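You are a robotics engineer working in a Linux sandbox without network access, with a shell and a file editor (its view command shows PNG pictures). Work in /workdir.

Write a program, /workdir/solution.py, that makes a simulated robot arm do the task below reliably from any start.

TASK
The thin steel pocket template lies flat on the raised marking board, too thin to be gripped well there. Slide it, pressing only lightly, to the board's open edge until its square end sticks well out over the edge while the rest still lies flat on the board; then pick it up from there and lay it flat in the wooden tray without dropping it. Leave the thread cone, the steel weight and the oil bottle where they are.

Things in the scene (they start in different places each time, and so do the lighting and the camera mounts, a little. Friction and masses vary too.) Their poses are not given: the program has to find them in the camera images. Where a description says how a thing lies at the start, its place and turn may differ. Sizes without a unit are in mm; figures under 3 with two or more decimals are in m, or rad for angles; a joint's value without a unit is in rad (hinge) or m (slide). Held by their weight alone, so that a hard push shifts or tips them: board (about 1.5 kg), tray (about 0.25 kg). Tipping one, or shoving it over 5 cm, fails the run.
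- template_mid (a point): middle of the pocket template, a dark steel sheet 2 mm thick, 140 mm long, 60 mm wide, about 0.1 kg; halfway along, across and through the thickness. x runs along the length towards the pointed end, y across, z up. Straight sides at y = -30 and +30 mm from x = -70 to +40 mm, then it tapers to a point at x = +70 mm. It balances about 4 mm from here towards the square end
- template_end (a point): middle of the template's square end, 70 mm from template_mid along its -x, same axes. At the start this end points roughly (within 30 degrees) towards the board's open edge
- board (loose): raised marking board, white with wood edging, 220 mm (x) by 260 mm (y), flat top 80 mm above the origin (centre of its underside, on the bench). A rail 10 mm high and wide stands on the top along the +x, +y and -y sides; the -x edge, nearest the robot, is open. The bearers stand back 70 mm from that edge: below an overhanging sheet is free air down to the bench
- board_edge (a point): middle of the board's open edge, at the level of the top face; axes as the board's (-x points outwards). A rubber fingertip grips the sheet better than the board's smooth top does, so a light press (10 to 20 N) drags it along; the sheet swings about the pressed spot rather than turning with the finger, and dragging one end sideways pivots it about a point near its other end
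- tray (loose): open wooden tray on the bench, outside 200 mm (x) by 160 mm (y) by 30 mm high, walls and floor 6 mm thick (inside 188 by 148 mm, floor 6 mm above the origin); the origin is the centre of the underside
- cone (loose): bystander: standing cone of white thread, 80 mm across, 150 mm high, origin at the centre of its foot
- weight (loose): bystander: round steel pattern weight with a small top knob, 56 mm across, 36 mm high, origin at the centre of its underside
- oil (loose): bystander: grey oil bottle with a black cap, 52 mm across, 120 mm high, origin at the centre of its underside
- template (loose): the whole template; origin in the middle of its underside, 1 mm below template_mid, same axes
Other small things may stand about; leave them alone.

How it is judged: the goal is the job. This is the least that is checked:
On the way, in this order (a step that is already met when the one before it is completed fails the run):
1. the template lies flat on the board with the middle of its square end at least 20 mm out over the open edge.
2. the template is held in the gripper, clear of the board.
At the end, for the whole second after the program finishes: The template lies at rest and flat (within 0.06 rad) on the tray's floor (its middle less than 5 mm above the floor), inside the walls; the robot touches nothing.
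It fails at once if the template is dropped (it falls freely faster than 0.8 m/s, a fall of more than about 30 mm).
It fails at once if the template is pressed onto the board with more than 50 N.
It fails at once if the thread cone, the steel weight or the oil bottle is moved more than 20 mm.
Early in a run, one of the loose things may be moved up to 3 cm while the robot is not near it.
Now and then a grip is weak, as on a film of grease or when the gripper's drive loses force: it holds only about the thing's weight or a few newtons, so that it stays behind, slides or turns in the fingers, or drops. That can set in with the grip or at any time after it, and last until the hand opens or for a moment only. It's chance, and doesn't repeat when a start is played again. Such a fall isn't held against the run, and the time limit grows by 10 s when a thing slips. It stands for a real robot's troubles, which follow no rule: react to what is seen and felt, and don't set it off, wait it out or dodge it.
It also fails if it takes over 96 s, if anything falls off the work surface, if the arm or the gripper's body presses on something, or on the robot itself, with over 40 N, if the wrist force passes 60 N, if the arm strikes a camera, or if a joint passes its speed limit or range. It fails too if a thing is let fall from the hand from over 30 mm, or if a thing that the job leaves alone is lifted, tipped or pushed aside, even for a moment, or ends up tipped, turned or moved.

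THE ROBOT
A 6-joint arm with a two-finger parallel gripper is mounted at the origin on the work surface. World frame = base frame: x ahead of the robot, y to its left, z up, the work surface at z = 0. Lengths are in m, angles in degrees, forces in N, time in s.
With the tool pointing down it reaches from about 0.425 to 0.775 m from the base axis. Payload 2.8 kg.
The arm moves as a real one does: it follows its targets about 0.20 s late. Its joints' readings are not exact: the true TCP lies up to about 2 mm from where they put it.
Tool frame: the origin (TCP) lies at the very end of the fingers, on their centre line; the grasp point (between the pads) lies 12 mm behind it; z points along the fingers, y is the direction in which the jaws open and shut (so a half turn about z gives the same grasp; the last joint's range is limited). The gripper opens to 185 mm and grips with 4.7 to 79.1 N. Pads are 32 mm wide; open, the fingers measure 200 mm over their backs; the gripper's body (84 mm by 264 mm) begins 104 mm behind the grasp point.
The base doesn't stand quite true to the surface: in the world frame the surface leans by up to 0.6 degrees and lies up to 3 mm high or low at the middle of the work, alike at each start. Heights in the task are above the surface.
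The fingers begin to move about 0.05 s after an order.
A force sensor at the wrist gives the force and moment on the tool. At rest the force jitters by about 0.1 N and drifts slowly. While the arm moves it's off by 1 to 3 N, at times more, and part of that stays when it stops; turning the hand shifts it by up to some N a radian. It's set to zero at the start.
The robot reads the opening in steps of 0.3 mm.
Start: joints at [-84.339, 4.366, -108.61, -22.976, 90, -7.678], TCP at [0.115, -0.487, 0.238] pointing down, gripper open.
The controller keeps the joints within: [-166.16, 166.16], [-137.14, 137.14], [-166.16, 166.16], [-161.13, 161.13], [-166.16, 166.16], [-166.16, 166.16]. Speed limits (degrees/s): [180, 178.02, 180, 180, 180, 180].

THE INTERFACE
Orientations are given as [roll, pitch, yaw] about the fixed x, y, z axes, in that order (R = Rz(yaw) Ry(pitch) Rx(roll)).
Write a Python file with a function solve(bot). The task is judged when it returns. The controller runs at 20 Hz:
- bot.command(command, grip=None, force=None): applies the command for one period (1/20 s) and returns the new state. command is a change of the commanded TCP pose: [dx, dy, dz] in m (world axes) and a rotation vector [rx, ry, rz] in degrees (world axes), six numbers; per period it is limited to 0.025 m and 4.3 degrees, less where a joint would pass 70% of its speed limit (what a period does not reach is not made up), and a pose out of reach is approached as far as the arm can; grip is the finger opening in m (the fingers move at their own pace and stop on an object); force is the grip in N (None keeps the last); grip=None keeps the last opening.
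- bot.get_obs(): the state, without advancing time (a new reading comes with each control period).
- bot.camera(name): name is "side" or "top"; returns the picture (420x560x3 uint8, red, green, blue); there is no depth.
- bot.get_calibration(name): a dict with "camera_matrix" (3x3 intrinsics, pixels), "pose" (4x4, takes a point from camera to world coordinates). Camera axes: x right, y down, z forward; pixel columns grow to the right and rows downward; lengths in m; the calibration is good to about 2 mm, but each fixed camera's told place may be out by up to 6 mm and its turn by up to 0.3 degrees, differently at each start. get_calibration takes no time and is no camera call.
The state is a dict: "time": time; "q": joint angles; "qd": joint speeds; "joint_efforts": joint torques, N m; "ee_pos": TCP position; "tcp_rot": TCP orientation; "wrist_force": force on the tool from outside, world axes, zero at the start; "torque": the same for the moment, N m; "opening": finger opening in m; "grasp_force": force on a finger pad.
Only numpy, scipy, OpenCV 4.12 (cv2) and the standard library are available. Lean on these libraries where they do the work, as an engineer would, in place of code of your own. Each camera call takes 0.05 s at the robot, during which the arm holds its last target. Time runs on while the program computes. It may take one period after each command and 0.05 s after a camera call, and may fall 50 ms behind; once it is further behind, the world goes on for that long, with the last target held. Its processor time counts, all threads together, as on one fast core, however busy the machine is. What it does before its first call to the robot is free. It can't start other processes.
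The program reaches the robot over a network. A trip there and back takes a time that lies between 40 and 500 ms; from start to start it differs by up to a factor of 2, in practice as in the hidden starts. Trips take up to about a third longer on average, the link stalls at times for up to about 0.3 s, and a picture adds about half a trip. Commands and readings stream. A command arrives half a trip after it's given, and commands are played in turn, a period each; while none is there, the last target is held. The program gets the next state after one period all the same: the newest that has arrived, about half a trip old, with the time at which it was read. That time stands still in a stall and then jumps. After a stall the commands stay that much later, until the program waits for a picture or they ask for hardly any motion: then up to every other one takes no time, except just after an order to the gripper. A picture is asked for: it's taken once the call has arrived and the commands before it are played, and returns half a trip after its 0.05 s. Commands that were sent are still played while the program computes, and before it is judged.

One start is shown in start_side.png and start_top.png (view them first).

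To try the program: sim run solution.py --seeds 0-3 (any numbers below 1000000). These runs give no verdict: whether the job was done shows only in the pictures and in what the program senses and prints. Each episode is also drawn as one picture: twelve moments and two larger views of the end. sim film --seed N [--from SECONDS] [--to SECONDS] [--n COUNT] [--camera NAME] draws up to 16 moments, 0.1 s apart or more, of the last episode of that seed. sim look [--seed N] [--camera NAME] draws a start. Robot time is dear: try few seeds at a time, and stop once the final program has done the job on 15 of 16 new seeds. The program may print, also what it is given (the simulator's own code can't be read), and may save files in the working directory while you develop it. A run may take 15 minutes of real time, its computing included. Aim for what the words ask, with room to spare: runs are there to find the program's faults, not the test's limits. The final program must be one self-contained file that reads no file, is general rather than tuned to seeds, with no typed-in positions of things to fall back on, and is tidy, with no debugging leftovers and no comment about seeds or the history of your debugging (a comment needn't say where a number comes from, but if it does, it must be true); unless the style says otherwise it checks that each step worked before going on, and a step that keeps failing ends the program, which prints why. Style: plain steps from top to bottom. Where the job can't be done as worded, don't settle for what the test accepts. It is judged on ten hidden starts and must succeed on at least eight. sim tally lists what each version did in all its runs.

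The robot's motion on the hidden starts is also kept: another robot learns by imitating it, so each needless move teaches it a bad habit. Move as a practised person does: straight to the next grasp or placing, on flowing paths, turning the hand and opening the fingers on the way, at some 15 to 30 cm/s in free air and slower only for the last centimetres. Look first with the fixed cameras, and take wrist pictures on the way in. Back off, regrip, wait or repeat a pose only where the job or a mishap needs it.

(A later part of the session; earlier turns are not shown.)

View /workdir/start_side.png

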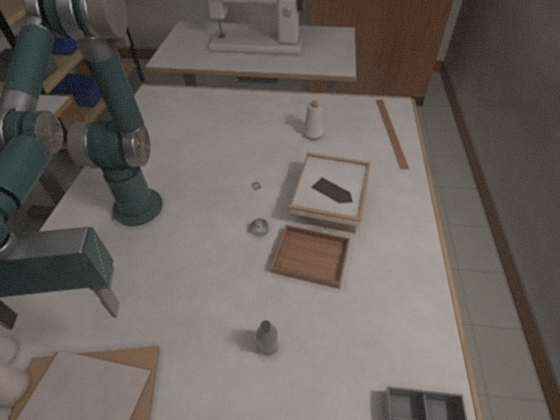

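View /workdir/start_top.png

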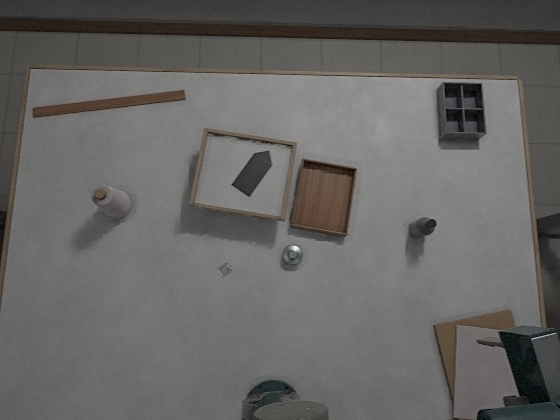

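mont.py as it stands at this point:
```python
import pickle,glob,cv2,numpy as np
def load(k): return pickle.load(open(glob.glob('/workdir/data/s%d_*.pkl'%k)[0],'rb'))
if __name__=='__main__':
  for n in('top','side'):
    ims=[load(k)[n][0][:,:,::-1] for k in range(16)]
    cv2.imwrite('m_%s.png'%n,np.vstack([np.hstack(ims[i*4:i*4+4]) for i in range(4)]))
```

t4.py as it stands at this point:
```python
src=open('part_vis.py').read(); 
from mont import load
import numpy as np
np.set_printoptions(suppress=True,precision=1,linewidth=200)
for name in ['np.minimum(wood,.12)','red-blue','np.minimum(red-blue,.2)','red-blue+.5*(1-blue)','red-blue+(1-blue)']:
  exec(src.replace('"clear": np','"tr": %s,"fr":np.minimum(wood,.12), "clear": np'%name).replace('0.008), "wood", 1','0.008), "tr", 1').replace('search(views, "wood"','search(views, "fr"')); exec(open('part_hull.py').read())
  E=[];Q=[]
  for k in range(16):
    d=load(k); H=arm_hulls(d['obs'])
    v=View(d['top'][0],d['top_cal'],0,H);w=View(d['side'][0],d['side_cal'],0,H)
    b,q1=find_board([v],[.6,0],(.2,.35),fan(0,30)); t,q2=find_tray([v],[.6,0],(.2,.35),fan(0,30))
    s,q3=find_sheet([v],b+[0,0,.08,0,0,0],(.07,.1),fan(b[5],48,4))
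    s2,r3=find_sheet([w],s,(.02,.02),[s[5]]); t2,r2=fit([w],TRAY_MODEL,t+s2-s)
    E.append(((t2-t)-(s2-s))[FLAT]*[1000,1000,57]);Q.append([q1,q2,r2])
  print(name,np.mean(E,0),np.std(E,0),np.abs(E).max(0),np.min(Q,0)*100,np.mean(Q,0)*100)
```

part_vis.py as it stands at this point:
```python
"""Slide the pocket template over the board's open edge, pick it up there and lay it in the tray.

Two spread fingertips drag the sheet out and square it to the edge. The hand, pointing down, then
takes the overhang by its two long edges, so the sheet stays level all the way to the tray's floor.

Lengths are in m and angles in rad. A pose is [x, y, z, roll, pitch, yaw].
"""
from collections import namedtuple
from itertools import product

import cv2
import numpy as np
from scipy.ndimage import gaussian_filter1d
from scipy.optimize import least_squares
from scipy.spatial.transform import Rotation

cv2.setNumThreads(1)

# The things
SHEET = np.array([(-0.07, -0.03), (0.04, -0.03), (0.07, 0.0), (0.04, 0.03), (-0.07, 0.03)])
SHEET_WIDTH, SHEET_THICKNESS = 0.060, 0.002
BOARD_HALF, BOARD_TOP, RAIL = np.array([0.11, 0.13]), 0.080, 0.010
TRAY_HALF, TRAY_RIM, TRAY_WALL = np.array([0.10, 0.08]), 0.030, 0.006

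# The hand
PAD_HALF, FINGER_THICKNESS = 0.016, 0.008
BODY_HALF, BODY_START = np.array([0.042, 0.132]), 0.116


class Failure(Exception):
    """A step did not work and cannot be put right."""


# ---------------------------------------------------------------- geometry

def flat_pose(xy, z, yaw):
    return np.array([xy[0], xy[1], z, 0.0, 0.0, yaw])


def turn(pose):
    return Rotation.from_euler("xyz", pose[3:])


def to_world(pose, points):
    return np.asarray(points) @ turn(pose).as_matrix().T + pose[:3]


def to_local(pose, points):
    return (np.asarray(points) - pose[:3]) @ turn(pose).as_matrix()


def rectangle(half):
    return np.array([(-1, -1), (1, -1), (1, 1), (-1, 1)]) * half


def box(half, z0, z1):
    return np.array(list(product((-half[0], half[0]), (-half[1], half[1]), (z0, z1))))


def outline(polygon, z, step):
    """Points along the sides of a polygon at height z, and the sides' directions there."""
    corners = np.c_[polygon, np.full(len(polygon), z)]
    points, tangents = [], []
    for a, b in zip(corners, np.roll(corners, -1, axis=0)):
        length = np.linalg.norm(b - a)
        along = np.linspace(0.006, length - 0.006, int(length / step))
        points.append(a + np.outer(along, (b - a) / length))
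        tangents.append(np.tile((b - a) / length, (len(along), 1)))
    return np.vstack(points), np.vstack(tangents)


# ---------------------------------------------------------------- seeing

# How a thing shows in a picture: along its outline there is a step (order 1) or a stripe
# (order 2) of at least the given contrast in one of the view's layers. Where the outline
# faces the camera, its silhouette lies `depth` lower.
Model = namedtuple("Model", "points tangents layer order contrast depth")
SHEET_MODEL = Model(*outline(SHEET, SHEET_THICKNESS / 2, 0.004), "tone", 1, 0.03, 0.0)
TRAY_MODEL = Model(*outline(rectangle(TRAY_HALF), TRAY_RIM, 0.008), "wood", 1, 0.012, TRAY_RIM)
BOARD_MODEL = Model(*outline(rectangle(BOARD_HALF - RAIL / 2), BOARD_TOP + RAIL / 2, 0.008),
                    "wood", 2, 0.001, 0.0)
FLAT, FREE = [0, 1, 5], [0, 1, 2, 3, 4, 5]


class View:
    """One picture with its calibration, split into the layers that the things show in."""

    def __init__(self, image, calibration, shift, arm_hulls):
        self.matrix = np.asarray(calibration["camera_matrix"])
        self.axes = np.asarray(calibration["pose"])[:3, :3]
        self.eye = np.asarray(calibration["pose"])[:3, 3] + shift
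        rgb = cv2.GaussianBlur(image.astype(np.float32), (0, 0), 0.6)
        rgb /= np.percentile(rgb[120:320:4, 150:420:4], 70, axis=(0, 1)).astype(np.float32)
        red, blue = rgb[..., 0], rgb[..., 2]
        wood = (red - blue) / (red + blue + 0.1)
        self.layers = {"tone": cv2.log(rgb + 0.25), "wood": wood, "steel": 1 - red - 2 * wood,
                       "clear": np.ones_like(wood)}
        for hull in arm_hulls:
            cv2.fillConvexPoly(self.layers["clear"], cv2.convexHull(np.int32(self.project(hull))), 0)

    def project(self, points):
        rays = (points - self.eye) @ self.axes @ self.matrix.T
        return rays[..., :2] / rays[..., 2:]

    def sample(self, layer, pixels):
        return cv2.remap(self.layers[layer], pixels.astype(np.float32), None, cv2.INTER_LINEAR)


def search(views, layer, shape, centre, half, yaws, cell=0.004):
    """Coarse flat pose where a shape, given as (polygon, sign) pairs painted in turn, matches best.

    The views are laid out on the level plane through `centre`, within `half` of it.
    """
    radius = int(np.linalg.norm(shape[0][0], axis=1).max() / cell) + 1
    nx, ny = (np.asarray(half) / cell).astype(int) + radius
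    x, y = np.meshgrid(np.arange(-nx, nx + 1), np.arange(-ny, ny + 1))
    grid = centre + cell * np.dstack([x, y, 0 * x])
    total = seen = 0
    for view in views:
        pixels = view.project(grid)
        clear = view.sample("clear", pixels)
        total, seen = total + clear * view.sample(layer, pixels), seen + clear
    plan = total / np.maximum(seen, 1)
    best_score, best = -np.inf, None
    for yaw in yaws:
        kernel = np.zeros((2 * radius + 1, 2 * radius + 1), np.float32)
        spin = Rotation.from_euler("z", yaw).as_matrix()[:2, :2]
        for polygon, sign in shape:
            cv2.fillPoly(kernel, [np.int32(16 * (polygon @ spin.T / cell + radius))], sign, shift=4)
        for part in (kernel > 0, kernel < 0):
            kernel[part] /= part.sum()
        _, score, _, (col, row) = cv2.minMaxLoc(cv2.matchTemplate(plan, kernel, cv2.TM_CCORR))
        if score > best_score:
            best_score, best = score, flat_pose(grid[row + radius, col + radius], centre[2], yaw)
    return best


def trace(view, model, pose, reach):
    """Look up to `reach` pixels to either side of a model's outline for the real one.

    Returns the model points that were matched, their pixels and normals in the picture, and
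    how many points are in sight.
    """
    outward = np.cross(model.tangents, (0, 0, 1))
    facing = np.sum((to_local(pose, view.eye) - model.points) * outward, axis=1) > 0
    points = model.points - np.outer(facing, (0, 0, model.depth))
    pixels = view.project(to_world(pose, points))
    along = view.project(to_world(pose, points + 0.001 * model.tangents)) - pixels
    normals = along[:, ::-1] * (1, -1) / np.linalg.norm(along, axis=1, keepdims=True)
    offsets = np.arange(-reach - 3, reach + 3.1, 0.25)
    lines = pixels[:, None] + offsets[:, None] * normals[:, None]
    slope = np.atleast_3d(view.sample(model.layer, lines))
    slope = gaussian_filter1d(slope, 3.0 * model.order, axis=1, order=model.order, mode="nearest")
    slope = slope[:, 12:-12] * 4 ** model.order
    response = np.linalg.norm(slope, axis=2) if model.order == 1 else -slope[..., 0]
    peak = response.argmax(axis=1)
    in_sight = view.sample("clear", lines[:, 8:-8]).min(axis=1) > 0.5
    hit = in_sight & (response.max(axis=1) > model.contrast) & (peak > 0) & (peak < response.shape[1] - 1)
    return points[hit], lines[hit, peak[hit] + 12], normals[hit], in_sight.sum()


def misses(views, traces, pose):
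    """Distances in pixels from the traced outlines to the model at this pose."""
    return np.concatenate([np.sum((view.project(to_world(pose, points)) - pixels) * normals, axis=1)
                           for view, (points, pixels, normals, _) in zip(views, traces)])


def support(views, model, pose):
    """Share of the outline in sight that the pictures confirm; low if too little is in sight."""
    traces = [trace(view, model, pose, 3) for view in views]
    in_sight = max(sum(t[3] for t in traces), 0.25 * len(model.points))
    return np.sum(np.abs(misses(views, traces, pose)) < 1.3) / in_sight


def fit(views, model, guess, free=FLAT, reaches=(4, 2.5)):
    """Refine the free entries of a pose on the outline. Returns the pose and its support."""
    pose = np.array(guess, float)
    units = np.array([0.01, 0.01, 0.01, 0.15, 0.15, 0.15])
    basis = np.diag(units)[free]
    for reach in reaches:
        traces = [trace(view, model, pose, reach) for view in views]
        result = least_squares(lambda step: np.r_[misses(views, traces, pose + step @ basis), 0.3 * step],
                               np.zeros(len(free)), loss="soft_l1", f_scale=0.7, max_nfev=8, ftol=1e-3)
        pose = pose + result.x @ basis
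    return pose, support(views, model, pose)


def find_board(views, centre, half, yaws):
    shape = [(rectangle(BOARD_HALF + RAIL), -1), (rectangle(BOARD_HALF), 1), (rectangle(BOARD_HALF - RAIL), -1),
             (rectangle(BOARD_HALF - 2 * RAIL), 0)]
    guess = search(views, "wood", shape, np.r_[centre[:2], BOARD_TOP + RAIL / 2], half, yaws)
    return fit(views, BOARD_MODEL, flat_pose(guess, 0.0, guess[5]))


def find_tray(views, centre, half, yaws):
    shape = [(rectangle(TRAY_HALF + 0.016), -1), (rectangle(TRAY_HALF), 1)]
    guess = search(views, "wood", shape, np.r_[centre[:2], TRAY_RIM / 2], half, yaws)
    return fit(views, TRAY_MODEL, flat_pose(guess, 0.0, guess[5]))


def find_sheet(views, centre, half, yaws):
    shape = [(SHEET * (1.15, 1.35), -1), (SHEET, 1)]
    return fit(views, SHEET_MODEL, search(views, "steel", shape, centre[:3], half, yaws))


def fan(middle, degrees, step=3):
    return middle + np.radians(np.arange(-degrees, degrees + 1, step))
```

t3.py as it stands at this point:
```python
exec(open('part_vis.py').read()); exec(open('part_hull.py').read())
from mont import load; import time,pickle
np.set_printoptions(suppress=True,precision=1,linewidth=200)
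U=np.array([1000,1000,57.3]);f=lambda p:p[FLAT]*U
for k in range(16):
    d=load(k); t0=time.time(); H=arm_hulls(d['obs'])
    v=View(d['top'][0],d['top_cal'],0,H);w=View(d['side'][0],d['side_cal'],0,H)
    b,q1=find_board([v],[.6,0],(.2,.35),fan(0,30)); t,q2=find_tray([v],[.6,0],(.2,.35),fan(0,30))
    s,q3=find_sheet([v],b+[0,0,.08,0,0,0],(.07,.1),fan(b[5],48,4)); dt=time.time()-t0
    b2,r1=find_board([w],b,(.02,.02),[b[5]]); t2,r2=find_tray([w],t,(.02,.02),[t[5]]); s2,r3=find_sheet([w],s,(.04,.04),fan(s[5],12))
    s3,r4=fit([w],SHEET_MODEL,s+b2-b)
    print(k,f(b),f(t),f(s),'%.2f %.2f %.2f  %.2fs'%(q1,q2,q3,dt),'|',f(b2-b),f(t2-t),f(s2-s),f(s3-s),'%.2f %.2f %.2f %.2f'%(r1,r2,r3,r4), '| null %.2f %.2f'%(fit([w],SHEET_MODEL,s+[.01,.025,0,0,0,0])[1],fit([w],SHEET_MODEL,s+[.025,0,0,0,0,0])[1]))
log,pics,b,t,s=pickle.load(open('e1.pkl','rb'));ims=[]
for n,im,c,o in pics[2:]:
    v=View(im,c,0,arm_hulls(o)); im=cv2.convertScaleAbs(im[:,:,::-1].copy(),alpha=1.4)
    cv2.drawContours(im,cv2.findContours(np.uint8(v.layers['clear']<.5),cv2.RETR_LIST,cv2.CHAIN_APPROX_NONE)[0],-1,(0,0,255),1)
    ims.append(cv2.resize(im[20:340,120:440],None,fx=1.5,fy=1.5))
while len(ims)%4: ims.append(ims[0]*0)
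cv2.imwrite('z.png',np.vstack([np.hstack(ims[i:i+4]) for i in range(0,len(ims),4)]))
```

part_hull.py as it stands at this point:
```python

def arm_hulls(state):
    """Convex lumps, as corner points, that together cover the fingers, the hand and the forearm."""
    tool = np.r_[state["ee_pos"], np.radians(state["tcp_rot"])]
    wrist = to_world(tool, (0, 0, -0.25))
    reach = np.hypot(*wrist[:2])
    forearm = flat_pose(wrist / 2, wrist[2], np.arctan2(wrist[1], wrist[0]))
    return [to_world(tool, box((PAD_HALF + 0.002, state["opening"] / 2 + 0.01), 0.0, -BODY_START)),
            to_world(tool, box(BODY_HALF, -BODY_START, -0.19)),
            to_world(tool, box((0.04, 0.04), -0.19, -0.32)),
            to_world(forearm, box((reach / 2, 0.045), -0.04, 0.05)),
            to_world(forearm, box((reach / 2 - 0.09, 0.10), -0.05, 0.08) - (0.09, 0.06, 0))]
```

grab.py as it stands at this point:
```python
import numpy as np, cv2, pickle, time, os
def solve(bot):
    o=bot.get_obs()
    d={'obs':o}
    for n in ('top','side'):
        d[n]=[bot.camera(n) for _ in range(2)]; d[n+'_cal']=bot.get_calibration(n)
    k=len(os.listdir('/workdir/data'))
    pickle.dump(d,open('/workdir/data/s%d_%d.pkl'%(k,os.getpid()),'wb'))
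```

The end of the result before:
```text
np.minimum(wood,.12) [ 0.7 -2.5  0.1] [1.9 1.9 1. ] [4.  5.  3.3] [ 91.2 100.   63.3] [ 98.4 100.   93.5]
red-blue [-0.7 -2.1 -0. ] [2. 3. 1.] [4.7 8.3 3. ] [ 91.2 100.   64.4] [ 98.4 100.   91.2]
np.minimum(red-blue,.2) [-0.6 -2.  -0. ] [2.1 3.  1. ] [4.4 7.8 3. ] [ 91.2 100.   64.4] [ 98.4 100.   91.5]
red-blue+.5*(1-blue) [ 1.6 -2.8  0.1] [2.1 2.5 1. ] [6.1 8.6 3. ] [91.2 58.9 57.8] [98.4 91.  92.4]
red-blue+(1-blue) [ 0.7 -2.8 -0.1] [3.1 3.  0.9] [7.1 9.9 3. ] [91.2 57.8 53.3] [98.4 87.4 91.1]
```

```bash
cd /workdir; python3 - <<'E'
s=open('part_vis.py').read()
s=s.replace('''{"tone": cv2.log(rgb + 0.25), "wood": wood, "steel": 1 - red - 2 * wood,
                       "clear": np.ones_like(wood)}''','''{"tone": cv2.log(rgb + 0.25), "wood": np.minimum(wood, 0.12),
                       "steel": 1 - red - 2 * wood, "clear": np.ones_like(wood)}''')
s=s.replace('"wood", 1, 0.012','"wood", 1, 0.008')
s+='''

def find_top(views, layer, radius, centre, half):
    """Where a round top (a cap, a knob) at the height of `centre` stands out from its surroundings."""
    circle = np.array([(np.cos(a), np.sin(a)) for a in np.linspace(0, 2 * np.pi, 16, endpoint=False)])
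    return search(views, layer, [(2 * radius * circle, -1), (radius * circle, 1)], centre, half, [0.0])[:3]
'''
open('part_vis.py','w').write(s)
E
cat > t5.py <<'E'
exec(open('part_vis.py').read()); exec(open('part_hull.py').read())
from mont import load; import time,pickle
np.set_printoptions(suppress=True,precision=1,linewidth=200)
U=np.array([1000,1000,57.3]);f=lambda p:p[FLAT]*U;ims=[]
for k in range(16):
    d=load(k); t0=time.time(); H=arm_hulls(d['obs'])
    v=View(d['top'][0],d['top_cal'],0,H);w=View(d['side'][0],d['side_cal'],0,H)
    b,q1=find_board([v],[.6,0],(.2,.35),fan(0,30)); t,q2=find_tray([v],[.6,0],(.2,.35),fan(0,30))
    s,q3=find_sheet([v],b+[0,0,.08,0,0,0],(.07,.1),fan(b[5],48,4)); dt=time.time()-t0
    b2,r1=find_board([w],b,(.02,.02),[b[5]]);s3,r4=fit([w],SHEET_MODEL,s+b2-b)
    off=(b2-b)[:3]; v.eye=v.eye+off/2; w.eye=w.eye-off/2
    c=find_top([v,w],'wood',.013,np.array([.55,0,.148]),(.2,.55)); o=find_top([v,w],'steel',.011,np.array([.55,0,.112]),(.2,.55))
    pl=flat_pose(to_world(t,[-.045,0,0]),0,t[5])
    cl=lambda p:np.linalg.norm(np.maximum(np.abs(to_local(pl,p)[:2])-BODY_HALF,0))*1000
    print(k,f(b),f(t),'%.2f %.2f %.2f %.2f'%(q1,q2,q3,r1),f(b2-b),f(s3-s),c*1000,o*1000,'%.0f %.0f'%(cl(c),cl(o)))
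    for x,n in((v,'top'),(w,'side')):
        im=d[n][0][:,:,::-1].copy()
        cv2.circle(im,np.int32(x.project(c)),8,(0,0,255));cv2.circle(im,np.int32(x.project(o)),8,(255,0,0))
        ims.append(im[110:290,50:510] if n=='top' else np.rot90(im[:400,210:390]))
cv2.imwrite('z.png',np.vstack([np.hstack(ims[i:i+4]) for i in range(0,len(ims),4)]))
E
python3 t5.py
```

View /workdir/z.png

```text
0 [ 588.7 -188.9   11.4] [660.5 197.7  -2.4] 0.99 1.00 1.00 0.85 [  6.  -14.   -0.1] [  5.9 -12.3  -0.2] [ 506. -456.  148.] [526. 380. 112.] 529 71
1 [635.5 172.  -12.6] [ 579.7 -122.7    6.4] 0.99 1.00 1.00 0.98 [-5.1 -1.5  1.2] [-7.5 -0.4 -0.4] [502. 416. 148.] [590. 168. 112.] 412 162
2 [598.4 174.4 -10.5] [ 565.5 -193.7  -12.5] 0.98 1.00 1.00 1.00 [0.7 2.6 0.6] [-3.7  6.5  3.2] [ 570. -384.  148.] [554. 416. 112.] 72 464
3 [ 516.6 -151.9    1.6] [539.5 162.4  -9.7] 0.96 1.00 1.00 0.95 [ 2.8  1.3 -0. ] [ 1.7  3.3 -0.6] [534. 440. 148.] [ 454. -168.  112.] 141 208
4 [622.5 216.7 -10.9] [ 568.8 -170.3   -9.6] 1.00 1.00 1.00 0.99 [1.9 0.5 0.4] [-0.3  1.8 -0.5] [ 578. -404.  148.] [566. 468. 112.] 110 497
5 [ 617.1 -129.4   -5.5] [646.2 116.9 -13.3] 0.99 1.00 1.00 0.96 [2.7 1.  0.2] [0.3 2.8 0.3] [574. 416. 148.] [ 510. -424.  112.] 152 426
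6 [599.4 162.9  -3.1] [ 618.7 -116.7   -4.7] 1.00 1.00 1.00 1.00 [6.7 4.  0.2] [ 5.1  6.2 -0.6] [ 498. -464.  148.] [554. 472. 112.] 224 450
7 [ 579.1 -101.7   -6.8] [612.3 182.4   9.3] 0.97 1.00 1.00 0.99 [-0.3  2.1 -0. ] [-2.1  4.9 -0.2] [474. 408. 148.] [ 510. -432.  112.] 114 472
8 [587.4 201.4   6.9] [ 636.4 -208.3   -3.6] 0.97 1.00 1.00 1.00 [-1.2 -6.7  0.2] [-2.3 -4.7 -0.6] [442. 460. 148.] [ 470. -452.  112.] 544 137
9 [ 642.9 -143.4    7.1] [583.  135.5  11.9] 0.91 1.00 1.00 0.99 [-8.6  0.2  0.1] [-10.8   1.2   0.3] [ 462. -432.  148.] [502. 412. 112.] 425 155
10 [601.6 156.3  -9. ] [ 622.6 -226.9    9.6] 1.00 1.00 1.00 0.99 [-0.9 12.3  0.7] [-3.5 13.4 -0.1] [ 502. -396.  148.] [502. 412. 112.] 62 518
11 [550.8 199.2 -11.8] [ 528.4 -151.7  -10.2] 0.99 1.00 1.00 0.97 [ 9.5  4.2 -0. ] [ 6.3  5.7 -0.3] [ 490. -408.  148.] [446. 440. 112.] 128 447
12 [ 631.5 -183.7   -8.3] [632.1 210.4 -11.2] 0.97 1.00 1.00 1.00 [-1.3 -2.8  0.5] [-4.4  1.5  0.2] [442. 452. 148.] [ 674. -248.  112.] 161 337
13 [590.6 -89.5  -6.1] [596.  189.9 -14.3] 0.99 1.00 1.00 1.00 [-7.7 -1.7  0.4] [-10.    0.5  -0.3] [538. 444. 148.] [ 526. -448.  112.] 105 512
14 [ 647.8 -200.6    9.3] [670.  193.    5.9] 0.99 1.00 1.00 0.97 [ 1.4 -8.9 -0.3] [ 0.1 -7.1  0.1] [542. 448. 148.] [ 502. -440.  112.] 136 502
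15 [623.7 154.1 -11.4] [ 573.9 -157.3   -4.3] 0.99 1.00 1.00 1.00 [ 0.9 -3.1 -0.1] [-0.4 -2.7 -0.5] [ 474. -440.  148.] [534. 400. 112.] 157 421
```

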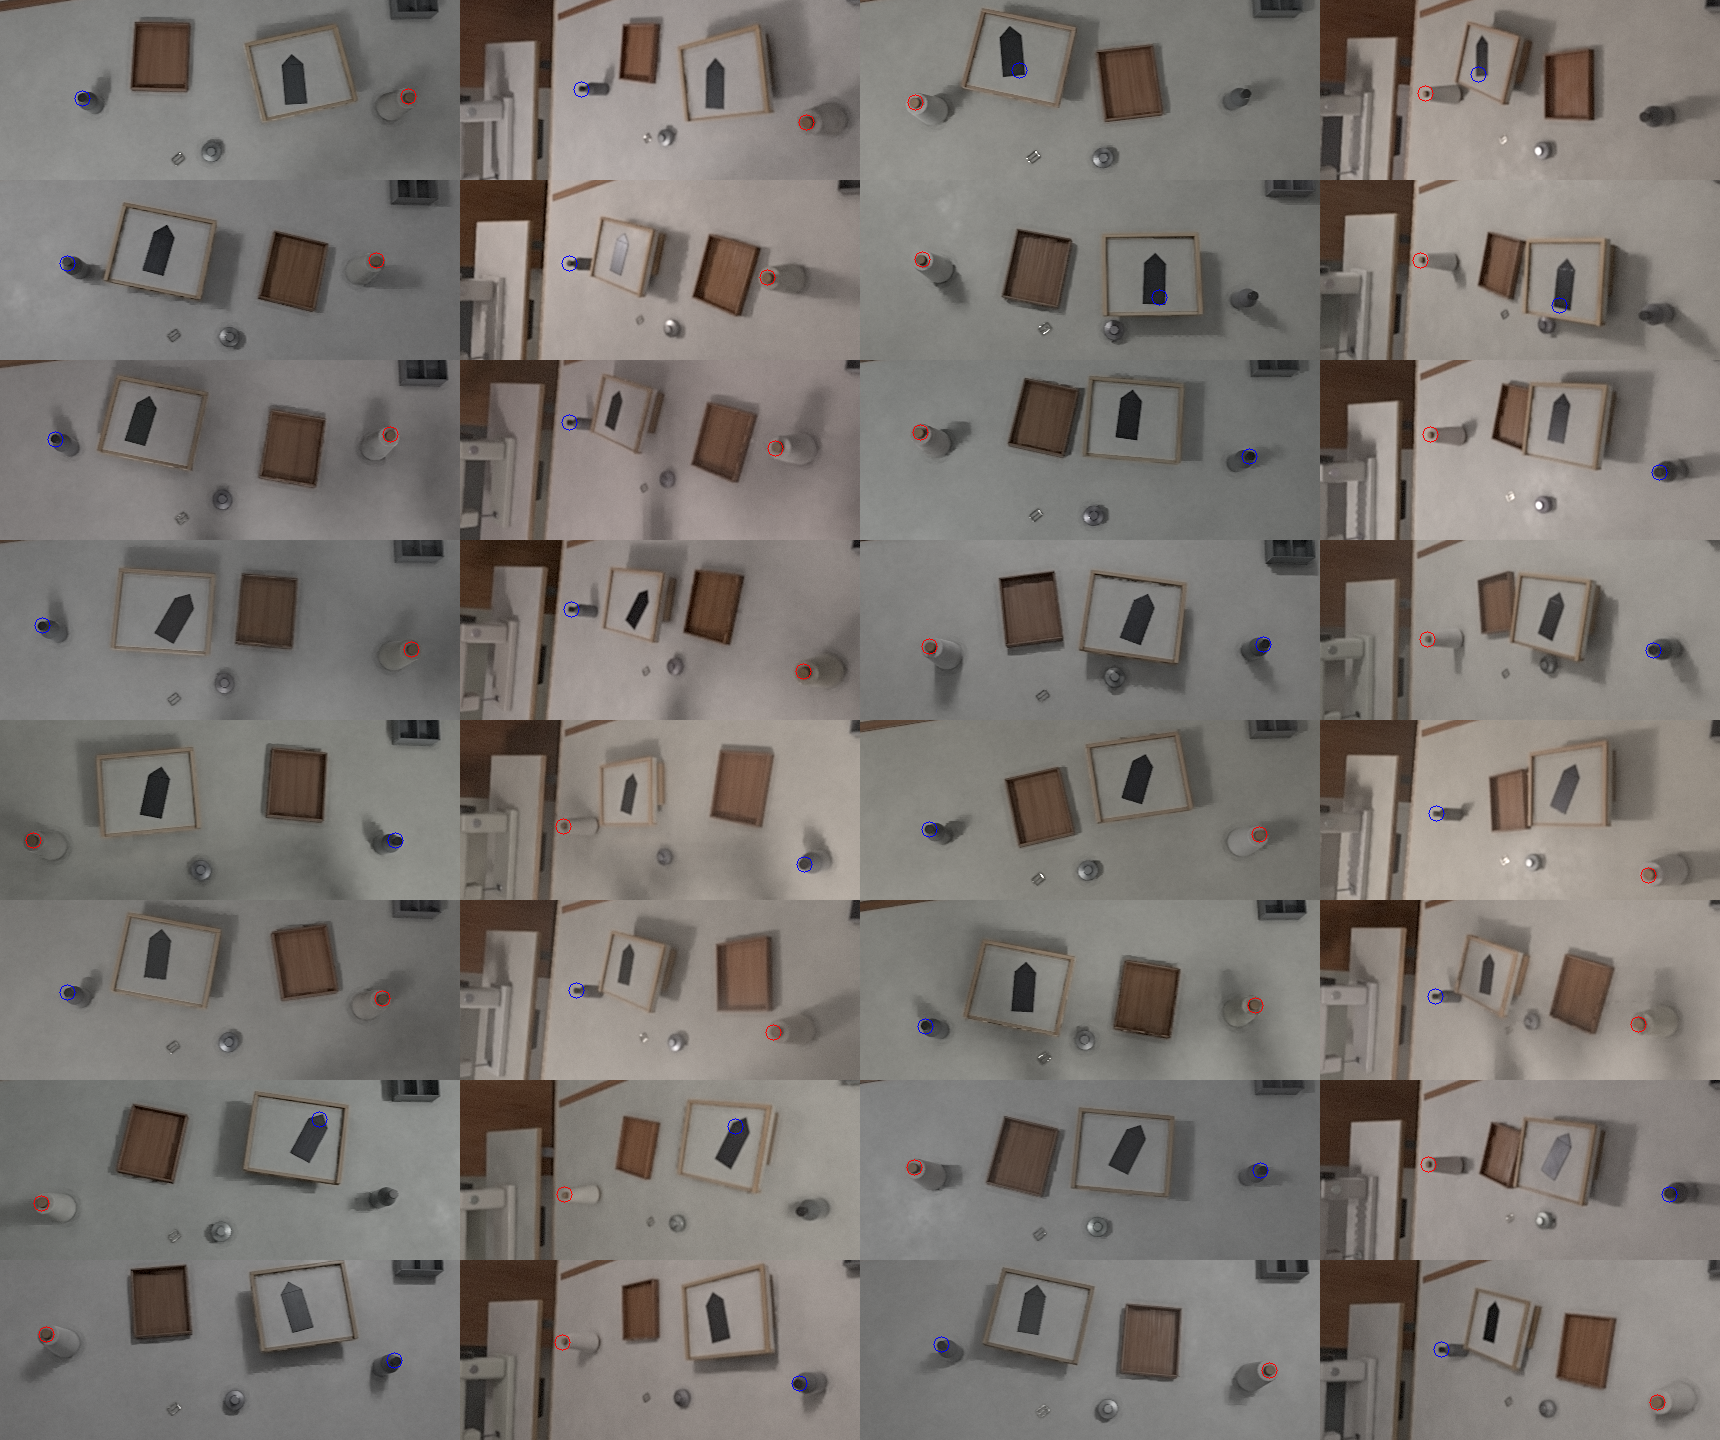

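```bash
cd /workdir; cat > solution.py <<'E'
"""Slide the pocket template over the board's open edge, pick it up there and lay it in the tray.

Two spread fingertips drag the sheet out and square it to the edge. The hand, pointing down, then
takes the overhang by its two long edges, so the sheet stays level all the way to the tray's floor.

Lengths are in m and angles in rad. A pose is [x, y, z, roll, pitch, yaw]. The hand's pose is that
of an upright frame at the TCP: z runs up the fingers and the jaws move along y.
"""
from collections import namedtuple
from itertools import product

import cv2
import numpy as np
from scipy.ndimage import gaussian_filter1d
from scipy.optimize import least_squares
from scipy.signal import convolve
from scipy.spatial.transform import Rotation

cv2.setNumThreads(1)

# The things
SHEET = np.array([(-0.07, -0.03), (0.04, -0.03), (0.07, 0.0), (0.04, 0.03), (-0.07, 0.03)])
SHEET_HALF, SHEET_THICKNESS = np.array([0.07, 0.03]), 0.002
BOARD_HALF, BOARD_TOP, RAIL = np.array([0.11, 0.13]), 0.080, 0.010
TRAY_HALF, TRAY_RIM, TRAY_WALL = np.array([0.10, 0.08]), 0.030, 0.006
CONE_TOP, OIL_TOP, TOP_RADIUS = 0.148, 0.112, 0.025

# The robot
PERIOD = 0.05
PAD_HALF, FINGER_THICKNESS = 0.016, 0.008
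BODY_HALF, BODY_START = np.array([0.042, 0.132]), 0.116
REACH_CENTRE, REACH_HALF = np.array([0.6, 0.0]), np.array([0.22, 0.36])
HEIGHT_DOUBT = 0.006        # how far a surface may lie from its nominal height

# The job
FAST, NEAR, SLIDING, FEELING = 0.27, 0.12, 0.06, 0.007      # m/s
PRESS_SPOT = 0.025          # towards the point, so that the press stays close to the board's bearers
PRESS_OPENING, PRESS_FORCE = 0.026, 10.0
OVERHANG = 0.053            # the sheet balances 66 mm from its square end
EDGE_GAP = 0.011            # between the fingers and the board's edge
GRIP_OPENING, GRIP_FORCE = 0.090, 30.0
GRIP_DEPTH = 0.005          # of the fingertips below the sheet
CARRY_HEIGHT = 0.110
ATTEMPTS = 5


class Mishap(Exception):
    """A step did not work; the job goes on from wherever the sheet is now."""


class Failure(Exception):
    """The job cannot go on."""


# ---------------------------------------------------------------- geometry

def flat_pose(xy, z, yaw):
    return np.array([xy[0], xy[1], z, 0.0, 0.0, yaw])


def at_height(pose, z):
    return np.r_[pose[:2], z, pose[3:]]


def raised(pose, dz):
    return at_height(pose, pose[2] + dz)


def turn(pose):
    return Rotation.from_euler("xyz", pose[3:])


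def to_world(pose, points):
    return np.asarray(points) @ turn(pose).as_matrix().T + pose[:3]


def to_local(pose, points):
    return (np.asarray(points) - pose[:3]) @ turn(pose).as_matrix()


def shifted(pose, offset):
    """The pose moved along its own axes."""
    return np.r_[to_world(pose, offset), pose[3:]]


def fan(middle, degrees, step=3):
    return middle + np.radians(np.arange(-degrees, degrees + 1, step))


def rectangle(half):
    return np.array([(-1, -1), (1, -1), (1, 1), (-1, 1)]) * half


def level(polygon, z=0.0):
    return np.c_[polygon, np.full(len(polygon), z)]


def box(half, z0, z1):
    return np.vstack([level(rectangle(half), z0), level(rectangle(half), z1)])


def fingertips(opening):
    """Outer corners of the two fingertips in the hand's frame."""
    return level(rectangle((PAD_HALF, opening / 2 + FINGER_THICKNESS)))


def outline(corners, step):
    """Points along the sides of a polygon, and the sides' directions there."""
    points, tangents = [], []
    for a, b in zip(corners, np.roll(corners, -1, axis=0)):
        length = np.linalg.norm(b - a)
        along = np.linspace(0.006, length - 0.006, int(length / step))
        points.append(a + np.outer(along, (b - a) / length))
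        tangents.append(np.tile((b - a) / length, (len(along), 1)))
    return np.vstack(points), np.vstack(tangents)


# ---------------------------------------------------------------- seeing

# How a thing shows in a picture: along its outline there is a step (order 1) or a stripe
# (order 2) of at least the given contrast in one of the view's layers. Where the outline
# faces the camera, its silhouette lies `depth` lower.
Model = namedtuple("Model", "points tangents layer order contrast depth")
SHEET_MODEL = Model(*outline(level(SHEET, SHEET_THICKNESS / 2), 0.004), "tone", 1, 0.03, 0.0)
TRAY_MODEL = Model(*outline(level(rectangle(TRAY_HALF), TRAY_RIM), 0.008), "wood", 1, 0.008, TRAY_RIM)
BOARD_MODEL = Model(*outline(level(rectangle(BOARD_HALF - RAIL / 2), BOARD_TOP + RAIL / 2), 0.008),
                    "wood", 2, 0.001, 0.0)
BOARD_MODEL.points[BOARD_MODEL.tangents[:, 1] < -0.5, 2] -= RAIL    # the open edge has no rail
FLAT, FREE = [0, 1, 5], [0, 1, 2, 3, 4, 5]
SURE = 0.65                 # the share of an outline that must be confirmed


class View:
    """One picture with its calibration, split into the layers that the things show in."""

    def __init__(self, image, calibration, shift, arm_hulls):
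        self.matrix = np.asarray(calibration["camera_matrix"])
        self.axes = np.asarray(calibration["pose"])[:3, :3]
        self.eye = np.asarray(calibration["pose"])[:3, 3] + shift
        rgb = cv2.GaussianBlur(image.astype(np.float32), (0, 0), 0.6)
        rgb /= np.percentile(rgb[120:320:4, 150:420:4], 70, axis=(0, 1)).astype(np.float32)  # bench is white
        red, blue = rgb[..., 0], rgb[..., 2]
        wood = (red - blue) / (red + blue + 0.1)
        self.layers = {"tone": cv2.log(rgb + 0.25), "wood": np.minimum(wood, 0.12),
                       "steel": 1 - red - 2 * wood, "clear": np.ones_like(wood)}
        for hull in arm_hulls:
            self.hide(hull)

    def hide(self, corners):
        cv2.fillConvexPoly(self.layers["clear"], cv2.convexHull(np.int32(self.project(corners).round())), 0)

    def project(self, points):
        rays = (points - self.eye) @ self.axes @ self.matrix.T
        return rays[..., :2] / rays[..., 2:]

    def sample(self, layer, pixels):
        return cv2.remap(self.layers[layer], pixels.astype(np.float32), None, cv2.INTER_LINEAR)


def search(views, layer, shape, centre, half, yaws, cell=0.004):
    """Coarse flat pose where a shape, given as (polygon, sign) pairs painted in turn, matches best.

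    The views are laid out on the level plane through `centre`, within `half` of it.
    """
    radius = int(np.linalg.norm(shape[0][0], axis=1).max() / cell) + 1
    nx, ny = (np.asarray(half) / cell).astype(int) + radius
    x, y = np.meshgrid(np.arange(-nx, nx + 1), np.arange(-ny, ny + 1))
    grid = centre + cell * np.dstack([x, y, 0 * x])
    total = seen = 0
    for view in views:
        pixels = view.project(grid)
        clear = view.sample("clear", pixels)
        total, seen = total + clear * view.sample(layer, pixels), seen + clear
    plan = total / np.maximum(seen, 1)
    best_score, best = -np.inf, None
    for yaw in yaws:
        kernel = np.zeros((2 * radius + 1, 2 * radius + 1), np.float32)
        spin = Rotation.from_euler("z", yaw).as_matrix()[:2, :2]
        for polygon, sign in shape:
            cv2.fillPoly(kernel, [np.int32(16 * (polygon @ spin.T / cell + radius))], sign, shift=4)
        for part in (kernel > 0, kernel < 0):
            kernel[part] /= part.sum()
        _, score, _, (col, row) = cv2.minMaxLoc(cv2.matchTemplate(plan, kernel, cv2.TM_CCORR))
        if score > best_score:
            best_score, best = score, flat_pose(grid[row + radius, col + radius], centre[2], yaw)
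    return best


def trace(view, model, pose, reach):
    """Look up to `reach` pixels to either side of a model's outline for the real one.

    Returns the model points that were matched, their pixels and normals in the picture, and
    how many points are in sight.
    """
    outward = np.cross(model.tangents, (0, 0, 1))
    facing = np.sum((to_local(pose, view.eye) - model.points) * outward, axis=1) > 0
    points = model.points - np.outer(facing, (0, 0, model.depth))
    pixels = view.project(to_world(pose, points))
    along = view.project(to_world(pose, points + 0.001 * model.tangents)) - pixels
    normals = along[:, ::-1] * (1, -1) / np.linalg.norm(along, axis=1, keepdims=True)
    per_pixel, rim = 4, 12
    offsets = np.arange(-int(reach * per_pixel) - rim, int(reach * per_pixel) + rim + 1) / per_pixel
    lines = pixels[:, None] + offsets[:, None] * normals[:, None]
    slope = np.atleast_3d(view.sample(model.layer, lines))
    slope = gaussian_filter1d(slope, 3.0 * model.order, axis=1, order=model.order, mode="nearest")
    slope, lines = slope[:, rim:-rim] * per_pixel ** model.order, lines[:, rim:-rim]
    response = np.linalg.norm(slope, axis=2) if model.order == 1 else -slope[..., 0]
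    peak = response.argmax(axis=1)
    in_sight = view.sample("clear", lines).min(axis=1) > 0.5
    hit = in_sight & (response.max(axis=1) > model.contrast) & (peak > 0) & (peak < response.shape[1] - 1)
    return points[hit], lines[hit, peak[hit]], normals[hit], in_sight.sum()


def misses(views, traces, pose):
    """Distances in pixels from the traced outlines to the model at this pose."""
    return np.concatenate([np.sum((view.project(to_world(pose, points)) - pixels) * normals, axis=1)
                           for view, (points, pixels, normals, _) in zip(views, traces)])


def fit(views, model, guess, free=FLAT, reaches=(4, 2.5)):
    """Refine the free entries of a pose on the outline.

    Returns the pose and the share of the outline in sight that confirms it, which is low if
    too little is in sight.
    """
    pose = np.array(guess, float)
    basis = np.diag([0.01, 0.01, 0.01, 0.15, 0.15, 0.15])[free]
    for reach in reaches:
        traces = [trace(view, model, pose, reach) for view in views]
        result = least_squares(lambda step: np.r_[misses(views, traces, pose + step @ basis), 0.3 * step],
                               np.zeros(len(free)), loss="soft_l1", f_scale=0.7, max_nfev=8, ftol=1e-3)
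        pose = pose + result.x @ basis
    traces = [trace(view, model, pose, 3) for view in views]
    in_sight = max(sum(t[3] for t in traces), 0.3 * len(model.points))
    return pose, np.sum(np.abs(misses(views, traces, pose)) < 1.3) / in_sight


def find_board(views, centre, half, yaws):
    shape = [(rectangle(BOARD_HALF - rails * RAIL), sign) for rails, sign in ((-1, -1), (0, 1), (1, -1), (2, 0))]
    guess = search(views, "wood", shape, np.r_[centre[:2], BOARD_TOP + RAIL / 2], half, yaws)
    return fit(views, BOARD_MODEL, at_height(guess, 0.0))


def find_tray(views, centre, half, yaws):
    shape = [(rectangle(TRAY_HALF + 0.016), -1), (rectangle(TRAY_HALF), 1)]
    guess = search(views, "wood", shape, np.r_[centre[:2], TRAY_RIM / 2], half, yaws)
    return fit(views, TRAY_MODEL, at_height(guess, 0.0))


def find_sheet(views, centre, half, yaws):
    shape = [(SHEET * (1.15, 1.35), -1), (SHEET, 1)]
    return fit(views, SHEET_MODEL, search(views, "steel", shape, centre[:3], half, yaws))


def find_top(views, layer, centre, half):
    """Where a small round top, at the height of `centre`, stands out from its surroundings."""
    disc = 0.012 * np.array([(np.cos(a), np.sin(a)) for a in np.arange(16) * np.pi / 8])
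    return search(views, layer, [(2 * disc, -1), (disc, 1)], centre, half, [0.0])[:3]


def sure(found, name):
    pose, share = found
    if share < SURE:
        raise Failure(f"cannot make out the {name}")
    return pose


class Scene:
    """Where the things are, as last seen. It starts with a look while the arm is out of the way."""

    def __init__(self, arm):
        self.arm = arm
        self.shift = {"top": np.zeros(3), "side": np.zeros(3)}
        views = top, side = self.look("top", "side")
        board = sure(find_board([top], REACH_CENTRE, REACH_HALF, fan(0, 33)), "board")
        # Each camera's told place is a little off: move both until they agree on the board.
        gap = (sure(find_board([side], board, (0.04, 0.04), fan(board[5], 6)), "board") - board)[:3]
        self.shift = {"top": gap * (0.5, 0.4, 0), "side": -gap * (0.5, 0.6, 0)}
        top.eye += self.shift["top"]
        side.eye += self.shift["side"]
        self.board = board + np.r_[self.shift["top"], 0, 0, 0]
        self.tray = sure(find_tray([top], REACH_CENTRE, REACH_HALF, fan(0, 33)), "tray")
        self.sheet = sure(find_sheet([top], raised(self.board, BOARD_TOP), BOARD_HALF - 0.03,
                                     fan(board[5], 48, 4)), "template")
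        for view in views:
            view.hide(to_world(self.board, box(BOARD_HALF - RAIL, BOARD_TOP, BOARD_TOP)))
        self.cone = find_top(views, "wood", np.r_[REACH_CENTRE, CONE_TOP], (0.22, 0.55))
        self.oil = find_top(views, "steel", np.r_[REACH_CENTRE, OIL_TOP], (0.22, 0.55))

    def look(self, *cameras):
        bot = self.arm.bot
        return [View(bot.camera(name), bot.get_calibration(name), self.shift[name], self.arm.hulls())
                for name in cameras]

    def follow(self, views, model, finder, pose):
        """A thing's pose in new views: where it was, or else close by. None if it is not seen."""
        found, share = fit(views, model, pose, reaches=(2.5,))
        if share < 0.85:
            found, share = max((found, share), finder(views, pose, (0.045, 0.045), fan(pose[5], 16, 4)),
                               key=lambda candidate: candidate[1])
        return found if share >= SURE else None

    def update_board(self, views):
        """Follow the board and the sheet on it."""
        board = self.follow(views, BOARD_MODEL, find_board, self.board)
        sheet = self.follow(views, SHEET_MODEL, find_sheet, self.sheet)
        if board is None or sheet is None:
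            raise Mishap("the template is not seen where it should be")
        self.board, self.sheet = board, sheet

    def update_tray(self, views):
        """Follow the tray and the tall things that may stand beside it."""
        tray = self.follow(views, TRAY_MODEL, find_tray, self.tray)
        if tray is not None:
            self.tray = tray
        self.cone = find_top(views, "wood", self.cone, (0.04, 0.04))
        self.oil = find_top(views, "steel", self.oil, (0.04, 0.04))

    def beyond_edge(self, points):
        """How far points stick out past the board's open edge."""
        return -BOARD_HALF[0] - to_local(self.board, points)[..., 0]

    def overhang(self):
        return self.beyond_edge(to_world(self.sheet, (-SHEET_HALF[0], 0, 0)))

    def tray_margin(self, points):
        """The least room between points and the tray's walls."""
        return np.min(TRAY_HALF - TRAY_WALL - np.abs(to_local(self.tray, points)[:, :2]))

    def body_margin(self, hand):
        """The least room between the gripper's body and the tall things."""
        outside = np.maximum(np.abs(to_local(hand, [self.cone, self.oil])[:, :2]) - BODY_HALF, 0)
        return np.linalg.norm(outside, axis=1).min() - TOP_RADIUS


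# ---------------------------------------------------------------- moving

class Arm:
    """Keeps the commanded pose of the hand and plays smooth paths."""

    UPRIGHT = Rotation.from_euler("x", np.pi)

    def __init__(self, bot):
        self.bot = bot
        self.state = bot.get_obs()
        self.target = flat_pose(self.pose(), self.pose()[2], self.pose()[5])

    def pose(self):
        tool = Rotation.from_euler("xyz", self.state["tcp_rot"], degrees=True)
        return np.r_[self.state["ee_pos"], (tool * self.UPRIGHT).as_euler("xyz")]

    def hulls(self):
        """Convex lumps, as corner points, that together cover the fingers, the hand and the forearm."""
        self.state = self.bot.get_obs()
        hand = self.pose()
        wrist = to_world(hand, (0, 0, 0.25))
        reach = np.hypot(*wrist[:2])
        forearm = flat_pose(wrist / 2, wrist[2], np.arctan2(wrist[1], wrist[0]))
        return [to_world(hand, box((PAD_HALF + 0.003, self.state["opening"] / 2 + 0.01), 0.0, BODY_START)),
                to_world(hand, box(BODY_HALF, BODY_START, 0.19)),
                to_world(hand, box((0.04, 0.04), 0.19, 0.32)),
                to_world(forearm, box((reach / 2, 0.045), -0.04, 0.05)),
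                to_world(forearm, box((reach / 2 - 0.09, 0.10), -0.05, 0.08) - (0.09, 0.06, 0))]

    def step(self, pose, grip=None):
        spin = (turn(pose) * turn(self.target).inv()).as_rotvec(degrees=True)
        self.state = self.bot.command(np.r_[pose[:3] - self.target[:3], spin], grip=grip, force=GRIP_FORCE)
        self.target = np.array(pose)

    def path(self, *legs, ease=0.4):
        """Poses, one per period, through (pose, speed) legs, rounded off over `ease` seconds."""
        poses, times = [self.target], [0.0]
        for pose, speed in legs:
            change = pose - poses[-1]
            times.append(times[-1] + max(np.linalg.norm(change[:3]) / speed, np.linalg.norm(change[3:]), 1e-3))
            poses.append(pose)
        half = round(ease / PERIOD / 2)
        ticks = PERIOD * np.arange(1 - 2 * half, np.ceil(times[-1] / PERIOD) + 2 * half + 1)
        corners = np.column_stack([np.interp(ticks, times, column) for column in np.transpose(poses)])
        window = np.hanning(2 * half + 3)[1:-1, None]
        return convolve(corners, window / window.sum(), mode="valid")

    def move(self, *legs, ease=0.4, grip=None, watch=None):
        """Play a path. `watch` is called each period and may raise."""
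        before = self.state["wrist_force"]
        for pose in self.path(*legs, ease=ease):
            self.step(pose, grip)
            if np.linalg.norm(self.state["wrist_force"] - before) > 22:
                raise Mishap("the hand met something on its way")
            if watch:
                watch()

    def feel_down(self, surface):
        """Creep down to a surface at about the given height. Returns its height and the force in free air."""
        forces = []
        while self.target[2] > surface - HEIGHT_DOUBT - 0.004:
            forces.append(self.state["wrist_force"][2])
            self.step(raised(self.target, -FEELING * PERIOD))
            free = np.median(forces[-12:])
            if self.state["wrist_force"][2] - free > 2.5 and self.state["ee_pos"][2] < surface + HEIGHT_DOUBT:
                return self.state["ee_pos"][2], free
        raise Mishap("the fingertips felt no surface")

    def set_fingers(self, opening):
        """Move the fingers and wait until they stand still."""
        start, ordered = self.state["opening"], self.state["time"]
        while self.state["time"] < ordered + 1.5:
            before = self.state
            self.step(self.target, opening)
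            still = self.state["time"] > before["time"] and abs(self.state["opening"] - before["opening"]) < 0.001
            if still and abs(self.state["opening"] - start) > 0.005:
                return

    def check_holding(self):
        if abs(self.state["opening"] - 2 * SHEET_HALF[1]) > 0.005:
            raise Mishap("the template is not between the fingers")


# ---------------------------------------------------------------- the steps

def press_pose(scene):
    return raised(shifted(scene.sheet, (PRESS_SPOT, 0, 0)), SHEET_THICKNESS)


def overhang_grip(scene):
    """Hand pose across the overhang, as far along the sheet as the board's edge lets the fingers go."""
    sheet = scene.sheet
    room = scene.beyond_edge(to_world(sheet, fingertips(GRIP_OPENING))).min() - EDGE_GAP
    return shifted(sheet, (room / np.cos(sheet[5] - scene.board[5]), 0, -GRIP_DEPTH))


def slide_out(arm, scene):
    """Drag the sheet to the open edge, and end with the open hand above the overhang."""
    arm.move((raised(press_pose(scene), 0.10), FAST), ease=0.6, grip=PRESS_OPENING)
    scene.update_board(scene.look("side"))
    press = press_pose(scene)
    arm.move((raised(press, 0.025), FAST), (raised(press, HEIGHT_DOUBT), NEAR))
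    height, free = arm.feel_down(press[2])

    across = np.clip(to_local(scene.board, press[:3])[1], -0.06, 0.06)
    scene.sheet = shifted(scene.board, (SHEET_HALF[0] - BOARD_HALF[0] - OVERHANG, across, BOARD_TOP))
    arm.step(at_height(arm.target, height - 0.0015))
    for pose in arm.path((at_height(press_pose(scene), arm.target[2]), SLIDING), ease=0.6):
        excess = arm.state["wrist_force"][2] - free - PRESS_FORCE
        arm.step(at_height(pose, arm.target[2] + np.clip(1.2e-5 * excess, -1e-4, 3e-4)))
    scene.height_error = arm.pose()[2] - press[2]

    arm.move((raised(arm.target, 0.018), NEAR), (at_height(overhang_grip(scene), height + 0.016), NEAR),
             grip=None)
    arm.step(arm.target, GRIP_OPENING)
    views = scene.look("side", "top")
    scene.update_board(views)
    scene.update_tray(views)
    print(f"overhang {1000 * scene.overhang():.0f} mm, skew {np.degrees(scene.sheet[5] - scene.board[5]):.0f} deg")


def droop(scene, hold):
    """How far the held sheet hangs down from the fingers, as the side camera sees it."""
    views = scene.look("side")
    hand = scene.arm.pose()
    fits = [fit(views, SHEET_MODEL, shifted(hand + (0, 0, 0, 0, pitch, 0), hold), [0, 1, 4])
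            for pitch in np.radians([0, 15, 30])]
    print([(round(np.degrees(p[4])), round(s, 2)) for p, s in fits])
    pose, share = max(fits, key=lambda found: found[1])
    return pose[4] - hand[4] if share >= SURE else 0.0


def take_overhang(arm, scene):
    """Grip the overhang and lift the sheet off the board. Returns the sheet's place in the hand."""
    grip = overhang_grip(scene)
    hold = to_local(grip, scene.sheet[:3])
    if hold[0] > SHEET_HALF[0] - 0.004:
        raise Mishap("the overhang is too short to grip")
    grip = raised(grip, scene.height_error - 0.001)
    arm.move((raised(grip, 0.018), NEAR), (grip, NEAR / 2), grip=GRIP_OPENING)
    arm.set_fingers(0.04)
    arm.check_holding()
    arm.move((at_height(grip, CARRY_HEIGHT), NEAR), watch=arm.check_holding)
    if droop(scene, hold) > np.radians(8):
        raise Mishap("the template turned in the fingers")
    return hold


def laying_pose(scene, hold):
    """Hand pose on the tray's floor with the most room for the sheet, the fingers and the gripper's body."""
    best_room, best = -np.inf, None
    for dx, dy, dyaw in product((0.0, 0.004), (0.0, -0.012, 0.012, -0.024, 0.024), fan(0, 20, 10)):
        sheet = shifted(scene.tray, (dx, dy, TRAY_WALL)) + (0, 0, 0, 0, 0, dyaw)
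        hand = shifted(sheet, (-hold[0], 0, 0))
        inside = np.vstack([to_world(sheet, level(SHEET)), to_world(hand, fingertips(0.078))])
        room = min(scene.tray_margin(inside), scene.body_margin(hand)) - 0.1 * abs(dy) - 0.01 * abs(dyaw)
        if room > best_room:
            best_room, best = room, hand
    return best


def lay_in_tray(arm, scene, hold):
    """Carry the sheet to the tray, lower it to the floor, let go and check how it lies."""
    hand = laying_pose(scene, hold)
    hand[4] = 0.8 * hold[2] / (hold[0] + SHEET_HALF[0])     # the point comes down with the fingertips
    arm.move((at_height(hand, CARRY_HEIGHT), FAST), (raised(hand, 0.03), 0.2), (raised(hand, HEIGHT_DOUBT), NEAR / 2),
             watch=arm.check_holding)
    height, _ = arm.feel_down(hand[2])
    arm.step(at_height(arm.target, height - 0.0005))
    arm.set_fingers(0.078)
    arm.move((at_height(hand, 0.13), 0.2))
    scene.sheet = shifted(flat_pose(hand, hand[2], hand[5]), (hold[0], 0, 0))
    sheet = scene.follow(scene.look("side"), SHEET_MODEL, find_sheet, scene.sheet)
    if sheet is None:
        raise Mishap("the template is not seen in the tray")
    print(f"laid {1000 * scene.tray_margin(to_world(sheet, level(SHEET))):.0f} mm from the nearest wall")


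def solve(bot):
    arm = Arm(bot)
    try:
        scene = Scene(arm)
        slide_out(arm, scene)
        hold = take_overhang(arm, scene)
        lay_in_tray(arm, scene, hold)
    except (Failure, Mishap) as failure:
        print(f"stopped: {failure}")
        for i in range(20):
            arm.step(arm.target)
        scene.look("side", "top")
E
mkdir -p logs; cat > mkdev.py <<'E'
import sys
src=open('solution.py').read()
extra=open(sys.argv[1]).read() if len(sys.argv)>1 else ''
open('dev.py','w').write(src+'''

_solve=solve
class Rec:
    def __init__(s,b): s.b=b; s.log=[]; s.pics=[]; s.cp=b.get_obs()['ee_pos'].copy()
    def tag(s):
        import sys; f=sys._getframe(2); n=[]
        while f and f.f_code.co_name!='solve': n.append(f.f_code.co_name); f=f.f_back
        return '/'.join(x for x in n[::-1] if x not in('step','<listcomp>'))
    def command(s,c,grip=None,force=None):
        t=s.tag(); grip,force=hook(s,t,grip,force)
        o=s.b.command(c,grip=grip,force=force); s.cp=s.cp+c[:3]; s.log.append((t,s.cp,o)); return o
    def get_obs(s): return s.b.get_obs()
    def get_calibration(s,n): return s.b.get_calibration(n)
    def camera(s,n):
        im=s.b.camera(n); s.pics.append((n,im,s.b.get_calibration(n),s.b.get_obs(),s.tag())); return im
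def hook(r,t,g,f): return g,f
'''+extra+'''
def solve(bot):
    import pickle,os,time
    r=Rec(bot); name='%d_%d'%(time.time()%1e6,os.getpid())
    try: _solve(r)
    finally:
        pickle.dump((r.log,r.pics),open('/workdir/logs/%s.pkl'%name,'wb')); print('log',name)
''')
E
python3 mkdev.py; sim run dev.py --seeds 2-3
```

```text
seed 2: ran (19.39 s, 0.1 s of it while the program computed)
  peaks (forces smoothed over 0.04 s; joint_speed as a share of its limit): {'wrist_N': 14.66, 'joint_speed': 0.23}
  printed:
    overhang 48 mm, skew -3 deg
    [(2, np.float64(0.98)), (3, np.float64(0.59)), (35, np.float64(0.48))]
    laid 23 mm from the nearest wall
    log 214755_5337
seed 3: ran (18.75 s, 0.1 s of it while the program computed)
  peaks (forces smoothed over 0.04 s; joint_speed as a share of its limit): {'wrist_N': 28.54, 'joint_speed': 0.24}
  printed:
    overhang 53 mm, skew -1 deg
    [(-2, np.float64(0.96)), (15, np.float64(0.63)), (50, np.float64(0.59))]
    laid 22 mm from the nearest wall
    log 214755_5338
seed 2 drawn, picture: /workdir/pics/film_19_2.png
seed 3 drawn, picture: /workdir/pics/film_19_3.png
2 run
```

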